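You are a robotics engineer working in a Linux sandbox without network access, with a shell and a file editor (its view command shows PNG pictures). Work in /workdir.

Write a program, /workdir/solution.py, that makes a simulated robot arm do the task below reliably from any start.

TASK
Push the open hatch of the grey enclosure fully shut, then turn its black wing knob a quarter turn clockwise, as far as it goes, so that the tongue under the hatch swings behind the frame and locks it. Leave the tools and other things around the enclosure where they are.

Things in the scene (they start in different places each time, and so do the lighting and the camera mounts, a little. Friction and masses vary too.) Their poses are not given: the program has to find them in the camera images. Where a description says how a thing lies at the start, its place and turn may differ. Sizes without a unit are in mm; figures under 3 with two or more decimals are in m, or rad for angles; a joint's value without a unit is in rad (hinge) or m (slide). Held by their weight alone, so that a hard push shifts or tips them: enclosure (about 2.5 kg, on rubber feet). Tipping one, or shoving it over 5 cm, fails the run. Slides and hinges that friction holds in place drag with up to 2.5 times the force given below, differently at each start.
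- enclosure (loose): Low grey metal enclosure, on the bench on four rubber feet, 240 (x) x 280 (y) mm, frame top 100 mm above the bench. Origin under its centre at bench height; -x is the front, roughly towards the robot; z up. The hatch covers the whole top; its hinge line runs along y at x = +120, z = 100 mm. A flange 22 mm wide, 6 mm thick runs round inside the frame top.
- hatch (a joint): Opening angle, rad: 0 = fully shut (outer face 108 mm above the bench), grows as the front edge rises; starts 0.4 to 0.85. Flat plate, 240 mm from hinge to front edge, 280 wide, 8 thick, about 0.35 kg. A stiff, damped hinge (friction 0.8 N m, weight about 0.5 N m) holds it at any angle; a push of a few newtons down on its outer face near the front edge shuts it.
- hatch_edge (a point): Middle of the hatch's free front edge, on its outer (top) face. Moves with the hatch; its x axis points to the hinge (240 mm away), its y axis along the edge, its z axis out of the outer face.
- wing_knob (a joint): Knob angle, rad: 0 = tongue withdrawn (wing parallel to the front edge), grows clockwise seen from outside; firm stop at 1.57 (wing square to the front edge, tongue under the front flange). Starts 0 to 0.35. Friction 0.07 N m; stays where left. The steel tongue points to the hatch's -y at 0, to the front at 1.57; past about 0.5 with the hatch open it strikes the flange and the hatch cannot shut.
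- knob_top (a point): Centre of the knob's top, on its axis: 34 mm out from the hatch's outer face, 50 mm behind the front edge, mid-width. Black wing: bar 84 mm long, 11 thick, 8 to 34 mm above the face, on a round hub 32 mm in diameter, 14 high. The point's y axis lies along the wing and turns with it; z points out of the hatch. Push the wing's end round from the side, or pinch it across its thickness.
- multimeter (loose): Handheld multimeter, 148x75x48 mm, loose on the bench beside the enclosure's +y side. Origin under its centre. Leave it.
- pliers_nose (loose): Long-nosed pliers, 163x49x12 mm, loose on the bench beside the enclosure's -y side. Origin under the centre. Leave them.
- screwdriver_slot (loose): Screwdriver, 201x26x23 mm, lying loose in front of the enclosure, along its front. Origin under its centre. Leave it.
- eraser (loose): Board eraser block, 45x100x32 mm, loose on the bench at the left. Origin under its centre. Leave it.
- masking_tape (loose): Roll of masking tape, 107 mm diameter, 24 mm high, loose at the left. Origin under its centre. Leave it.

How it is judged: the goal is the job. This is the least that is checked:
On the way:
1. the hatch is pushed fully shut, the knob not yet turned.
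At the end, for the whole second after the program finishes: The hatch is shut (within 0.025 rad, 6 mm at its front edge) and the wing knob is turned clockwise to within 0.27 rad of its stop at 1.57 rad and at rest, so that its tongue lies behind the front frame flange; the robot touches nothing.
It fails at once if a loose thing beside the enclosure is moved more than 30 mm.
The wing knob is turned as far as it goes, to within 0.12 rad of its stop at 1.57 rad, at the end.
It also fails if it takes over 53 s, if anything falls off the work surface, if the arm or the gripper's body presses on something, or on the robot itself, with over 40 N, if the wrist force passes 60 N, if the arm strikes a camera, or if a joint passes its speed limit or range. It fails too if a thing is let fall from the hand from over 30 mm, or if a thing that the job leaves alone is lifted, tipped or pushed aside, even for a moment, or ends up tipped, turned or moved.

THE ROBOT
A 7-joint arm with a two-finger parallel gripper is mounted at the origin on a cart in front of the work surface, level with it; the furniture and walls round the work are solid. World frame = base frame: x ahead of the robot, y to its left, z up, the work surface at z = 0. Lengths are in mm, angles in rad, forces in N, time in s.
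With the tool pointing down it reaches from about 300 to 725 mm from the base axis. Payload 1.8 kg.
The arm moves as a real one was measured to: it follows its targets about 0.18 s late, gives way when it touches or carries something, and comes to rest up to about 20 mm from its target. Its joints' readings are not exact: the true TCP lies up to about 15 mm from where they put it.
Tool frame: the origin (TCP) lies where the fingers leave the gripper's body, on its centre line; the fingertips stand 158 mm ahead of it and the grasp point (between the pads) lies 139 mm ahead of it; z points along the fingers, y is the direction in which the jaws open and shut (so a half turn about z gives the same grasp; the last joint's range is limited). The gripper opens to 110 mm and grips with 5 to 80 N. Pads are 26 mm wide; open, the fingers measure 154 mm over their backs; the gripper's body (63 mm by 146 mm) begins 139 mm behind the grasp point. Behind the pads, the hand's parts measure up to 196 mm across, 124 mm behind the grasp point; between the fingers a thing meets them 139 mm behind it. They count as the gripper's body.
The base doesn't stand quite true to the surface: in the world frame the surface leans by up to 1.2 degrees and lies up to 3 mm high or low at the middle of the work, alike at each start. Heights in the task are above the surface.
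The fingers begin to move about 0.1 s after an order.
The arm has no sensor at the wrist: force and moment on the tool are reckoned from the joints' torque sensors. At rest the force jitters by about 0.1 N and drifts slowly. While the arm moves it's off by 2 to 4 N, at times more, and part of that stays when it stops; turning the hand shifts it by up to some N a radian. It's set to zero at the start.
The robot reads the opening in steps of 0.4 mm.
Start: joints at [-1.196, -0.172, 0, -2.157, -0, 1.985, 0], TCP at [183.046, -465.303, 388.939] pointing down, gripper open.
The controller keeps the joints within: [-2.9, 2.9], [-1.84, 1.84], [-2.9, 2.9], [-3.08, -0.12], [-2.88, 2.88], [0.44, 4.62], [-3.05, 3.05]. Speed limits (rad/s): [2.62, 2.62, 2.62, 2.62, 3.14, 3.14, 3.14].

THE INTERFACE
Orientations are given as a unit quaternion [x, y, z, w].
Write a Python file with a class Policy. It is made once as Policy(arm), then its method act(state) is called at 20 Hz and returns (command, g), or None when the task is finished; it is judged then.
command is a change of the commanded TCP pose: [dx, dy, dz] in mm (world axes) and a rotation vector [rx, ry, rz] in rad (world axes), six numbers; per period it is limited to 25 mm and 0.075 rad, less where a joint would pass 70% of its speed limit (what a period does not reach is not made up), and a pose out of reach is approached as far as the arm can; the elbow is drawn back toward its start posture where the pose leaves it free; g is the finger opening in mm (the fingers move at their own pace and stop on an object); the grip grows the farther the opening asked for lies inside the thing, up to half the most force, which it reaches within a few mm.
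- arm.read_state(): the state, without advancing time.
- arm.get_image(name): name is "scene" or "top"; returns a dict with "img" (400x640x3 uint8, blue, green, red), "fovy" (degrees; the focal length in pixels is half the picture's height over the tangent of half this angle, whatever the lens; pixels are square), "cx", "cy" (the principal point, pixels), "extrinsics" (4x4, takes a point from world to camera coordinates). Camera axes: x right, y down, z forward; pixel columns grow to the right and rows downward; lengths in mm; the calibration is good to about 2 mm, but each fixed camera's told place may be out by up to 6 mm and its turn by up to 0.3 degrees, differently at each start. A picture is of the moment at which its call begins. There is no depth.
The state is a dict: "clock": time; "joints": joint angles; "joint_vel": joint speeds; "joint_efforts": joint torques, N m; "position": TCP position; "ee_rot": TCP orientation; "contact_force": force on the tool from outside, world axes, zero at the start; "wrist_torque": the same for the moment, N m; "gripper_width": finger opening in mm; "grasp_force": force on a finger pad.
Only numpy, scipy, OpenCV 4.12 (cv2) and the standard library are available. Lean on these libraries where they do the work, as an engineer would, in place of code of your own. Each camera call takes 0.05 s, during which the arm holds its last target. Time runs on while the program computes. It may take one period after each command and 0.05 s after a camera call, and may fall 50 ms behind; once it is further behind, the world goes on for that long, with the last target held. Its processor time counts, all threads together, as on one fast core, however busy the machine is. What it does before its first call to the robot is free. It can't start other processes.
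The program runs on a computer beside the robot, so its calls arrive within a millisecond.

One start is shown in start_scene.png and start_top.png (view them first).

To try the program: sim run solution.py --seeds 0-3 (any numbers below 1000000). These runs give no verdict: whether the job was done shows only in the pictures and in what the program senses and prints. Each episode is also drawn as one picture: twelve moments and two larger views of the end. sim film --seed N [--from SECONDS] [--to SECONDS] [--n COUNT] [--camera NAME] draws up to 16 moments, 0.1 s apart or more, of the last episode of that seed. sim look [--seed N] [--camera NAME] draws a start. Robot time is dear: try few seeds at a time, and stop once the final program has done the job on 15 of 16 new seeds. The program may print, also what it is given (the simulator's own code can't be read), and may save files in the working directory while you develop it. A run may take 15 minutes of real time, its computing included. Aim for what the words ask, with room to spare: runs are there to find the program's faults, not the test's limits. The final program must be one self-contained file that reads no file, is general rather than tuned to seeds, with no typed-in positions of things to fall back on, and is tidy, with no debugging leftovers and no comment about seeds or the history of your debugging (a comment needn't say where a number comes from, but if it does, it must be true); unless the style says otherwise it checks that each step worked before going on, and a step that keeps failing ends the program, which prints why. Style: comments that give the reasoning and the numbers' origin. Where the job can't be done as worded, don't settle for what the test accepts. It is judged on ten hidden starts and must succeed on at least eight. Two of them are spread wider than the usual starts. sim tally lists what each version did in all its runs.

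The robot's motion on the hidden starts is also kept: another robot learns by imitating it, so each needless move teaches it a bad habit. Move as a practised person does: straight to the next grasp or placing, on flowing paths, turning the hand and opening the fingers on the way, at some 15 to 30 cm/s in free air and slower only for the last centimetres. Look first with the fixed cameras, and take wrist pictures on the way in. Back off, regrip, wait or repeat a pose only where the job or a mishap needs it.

View /workdir/start_scene.png

View /workdir/start_top.png

```bash
cd /workdir; ls -la; sim --help; sim run --help; sim look --help; sim film --help; nproc; python3 -V
```

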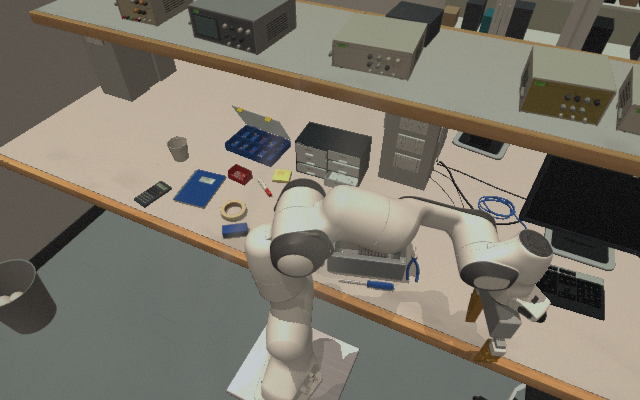

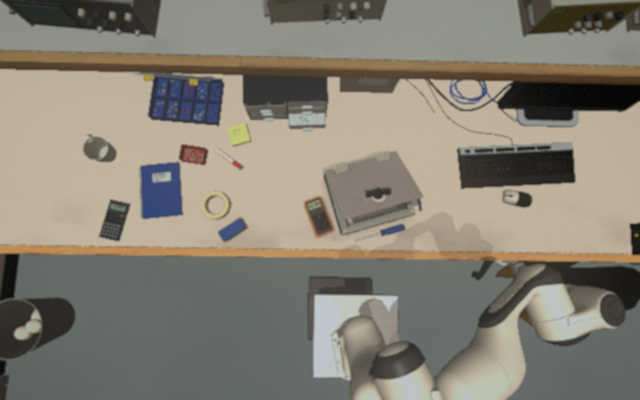

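```text
total 736
drwxr-xr-x  3 agent agent   4096 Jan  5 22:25 .
drwxr-xr-x 23 root  root    4096 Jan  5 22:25 ..
drwxr-xr-x  2 agent agent   4096 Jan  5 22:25 pics
-rw-r--r--  1 agent agent 405962 Jan  1  1970 start_scene.png
-rw-r--r--  1 agent agent 330575 Jan  1  1970 start_top.png
usage: sim [-h] {run,look,film,tally} ...

positional arguments:
  {run,look,film,tally}

options:
  -h, --help            show this help message and exit
usage: sim run [-h] [--seeds SEEDS] [--film] program

positional arguments:
  program

options:
  -h, --help     show this help message and exit
  --seeds SEEDS
  --film
usage: sim look [-h] [--seed SEED] [--camera CAMERA]

options:
  -h, --help       show this help message and exit
  --seed SEED
  --camera CAMERA
usage: sim film [-h] [--seed SEED] [--from START] [--to STOP] [--n N]
                [--camera CAMERA]

options:
  -h, --help       show this help message and exit
  --seed SEED
  --from START
  --to STOP
  --n N
  --camera CAMERA
4
Python 3.13.15
```

```bash
cd /workdir; mkdir -p d; cat > grab.py <<'E'
import numpy as np, pickle, time
class Policy:
    def __init__(s, arm): s.arm=arm
    def act(s, st):
        d={n:s.arm.get_image(n) for n in ('top','scene')}
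        d['top2']=s.arm.get_image('top'); d['st']=st
        pickle.dump(d,open('d/g%d.pkl'%int(time.time()*1000),'wb'))
        np.set_printoptions(precision=4,suppress=True)
        print(st)
        for n in ('top','scene'):
            E=np.array(d[n]['extrinsics']);print({k:v for k,v in d[n].items() if k!='img'}, -E[:3,:3].T@E[:3,3])
        return None
E
time sim run grab.py --seeds 0-1; ls d pics; time sim look --seed 2 --camera top; ls pics
```

```text
seed 0: ran (1.45 s)
  peaks (forces smoothed over 0.04 s; joint_speed as a share of its limit): {'wrist_N': 0.08, 'joint_speed': 0.0}
  printed:
    {'clock': 0.0, 'joints': array([-1.196 , -0.1615,  0.0001, -2.1563, -0.    ,  1.9854,  0.    ]), 'joint_vel': array([-0.002 , -0.0004, -0.0013,  0.0002,  0.001 ,  0.003 ,  0.0005]), 'joint_efforts': array([ -0.5019, -28.9314,  -0.7412,  25.9345,   0.7174,   2.8297,
            -0.0304]), 'position': array([ 183.3505, -465.9965,  384.032 ]), 'ee_rot': array([ 0.8265, -0.563 , -0.0039, -0.0026]), 'contact_force': array([0., 0., 0.]), 'wrist_torque': array([-0.0044, -0.0028, -0.0066]), 'grasp_force': 0.0, 'gripper_width': 110.376}
    {'fovy': 55.73926222021064, 'cx': 315.08585886980336, 'cy': 197.79995652855067, 'extrinsics': array([[   0.0026,   -1.    ,   -0.0008,  187.5774],
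           [  -0.9872,   -0.0025,   -0.1596,  542.1709],
           [   0.1596,    0.0012,   -0.9872, 1406.0569],
           [   0.    ,    0.    ,    0.    ,    1.    ]])} [ 310.281   187.2114 1474.7231]
    {'fovy': 51.04198620709219, 'cx': 316.40964100335736, 'cy': 202.59779073908325, 'extrinsics': array([[   0.4192,   -0.9077,   -0.0193,  -58.757 ],
           [  -0.6473,   -0.2839,   -0.7074,  485.6933],
           [   0.6366,    0.3091,   -0.7065, 1327.0059],
           [   0.    ,    0.    ,    0.    ,    1.    ]])} [-505.8371 -325.5779 1280.0089]
seed 1: ran (1.45 s)
  peaks (forces smoothed over 0.04 s; joint_speed as a share of its limit): {'wrist_N': 0.08, 'joint_speed': 0.0}
  printed:
    {'clock': 0.0, 'joints': array([-1.196 , -0.1615,  0.    , -2.1563,  0.    ,  1.9854, -0.    ]), 'joint_vel': array([-0.0017,  0.0003,  0.0025,  0.002 ,  0.0013,  0.0015,  0.001 ]), 'joint_efforts': array([ -0.4996, -28.9142,  -0.733 ,  25.9549,   0.7327,   2.8363,
            -0.0307]), 'position': array([ 183.3503, -465.9975,  384.0298]), 'ee_rot': array([ 0.8265, -0.563 , -0.0039, -0.0026]), 'contact_force': array([0., 0., 0.]), 'wrist_torque': array([ 0.0065, -0.015 ,  0.0044]), 'grasp_force': 0.0, 'gripper_width': 110.376}
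    {'fovy': 55.73926222021064, 'cx': 315.08585886980336, 'cy': 197.79995652855067, 'extrinsics': array([[  -0.0192,   -0.9998,    0.0011,  180.8154],
           [  -0.9906,    0.0189,   -0.1353,  502.8667],
           [   0.1353,   -0.0037,   -0.9908, 1415.374 ],
           [   0.    ,    0.    ,    0.    ,    1.    ]])} [ 310.138   176.5339 1470.205 ]
    {'fovy': 51.04198620709219, 'cx': 316.40964100335736, 'cy': 202.59779073908325, 'extrinsics': array([[   0.4374,   -0.8993,    0.0013,  -63.7012],
           [  -0.6288,   -0.3069,   -0.7145,  514.4552],
           [   0.6429,    0.3117,   -0.6997, 1308.2877],
           [   0.    ,    0.    ,    0.    ,    1.    ]])} [-489.717  -307.2013 1283.0211]
2 run
d:
g1799188125641.pkl
g1799188125650.pkl

pics:
picture: /workdir/pics/look_1.png
look_1.png

real	0m5.545s
user	0m0.021s
sys	0m0.004s

real	0m2.381s
user	0m0.024s
sys	0m0.000s
```

```bash
cd /workdir; rm d/*; sed -i '/print/d;/for n in (.top.,.scene.):$/d' grab.py; sed -i "s/E=np.array.*//" grab.py; cat grab.py; for i in $(seq 0 11); do sim run grab.py --seeds $i >/dev/null; mv d/g1*.pkl d/s$i.pkl; done; ls d
cat > mont.py <<'E'
import pickle,cv2,numpy as np
for cam,(x0,y0,w,h) in (('top',(280,110,200,160)),('scene',(270,160,200,160))):
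  T=[]
  for i in range(12):
    d=pickle.load(open(f'd/s{i}.pkl','rb'))
    T.append(cv2.resize(d[cam]['img'][y0:y0+h,x0:x0+w],None,fx=2.5,fy=2.5,interpolation=cv2.INTER_CUBIC))
  cv2.imwrite(f'm_{cam}.png',np.vstack([np.hstack(T[i:i+4]) for i in (0,4,8)]))
E
python3 mont.py
```

View /workdir/m_top.png

View /workdir/m_scene.png

```text
import numpy as np, pickle, time
class Policy:
    def __init__(s, arm): s.arm=arm
    def act(s, st):
        d={n:s.arm.get_image(n) for n in ('top','scene')}
        d['top2']=s.arm.get_image('top'); d['st']=st
        pickle.dump(d,open('d/g%d.pkl'%int(time.time()*1000),'wb'))
        return None
s0.pkl
s1.pkl
s10.pkl
s11.pkl
s2.pkl
s3.pkl
s4.pkl
s5.pkl
s6.pkl
s7.pkl
s8.pkl
s9.pkl
```

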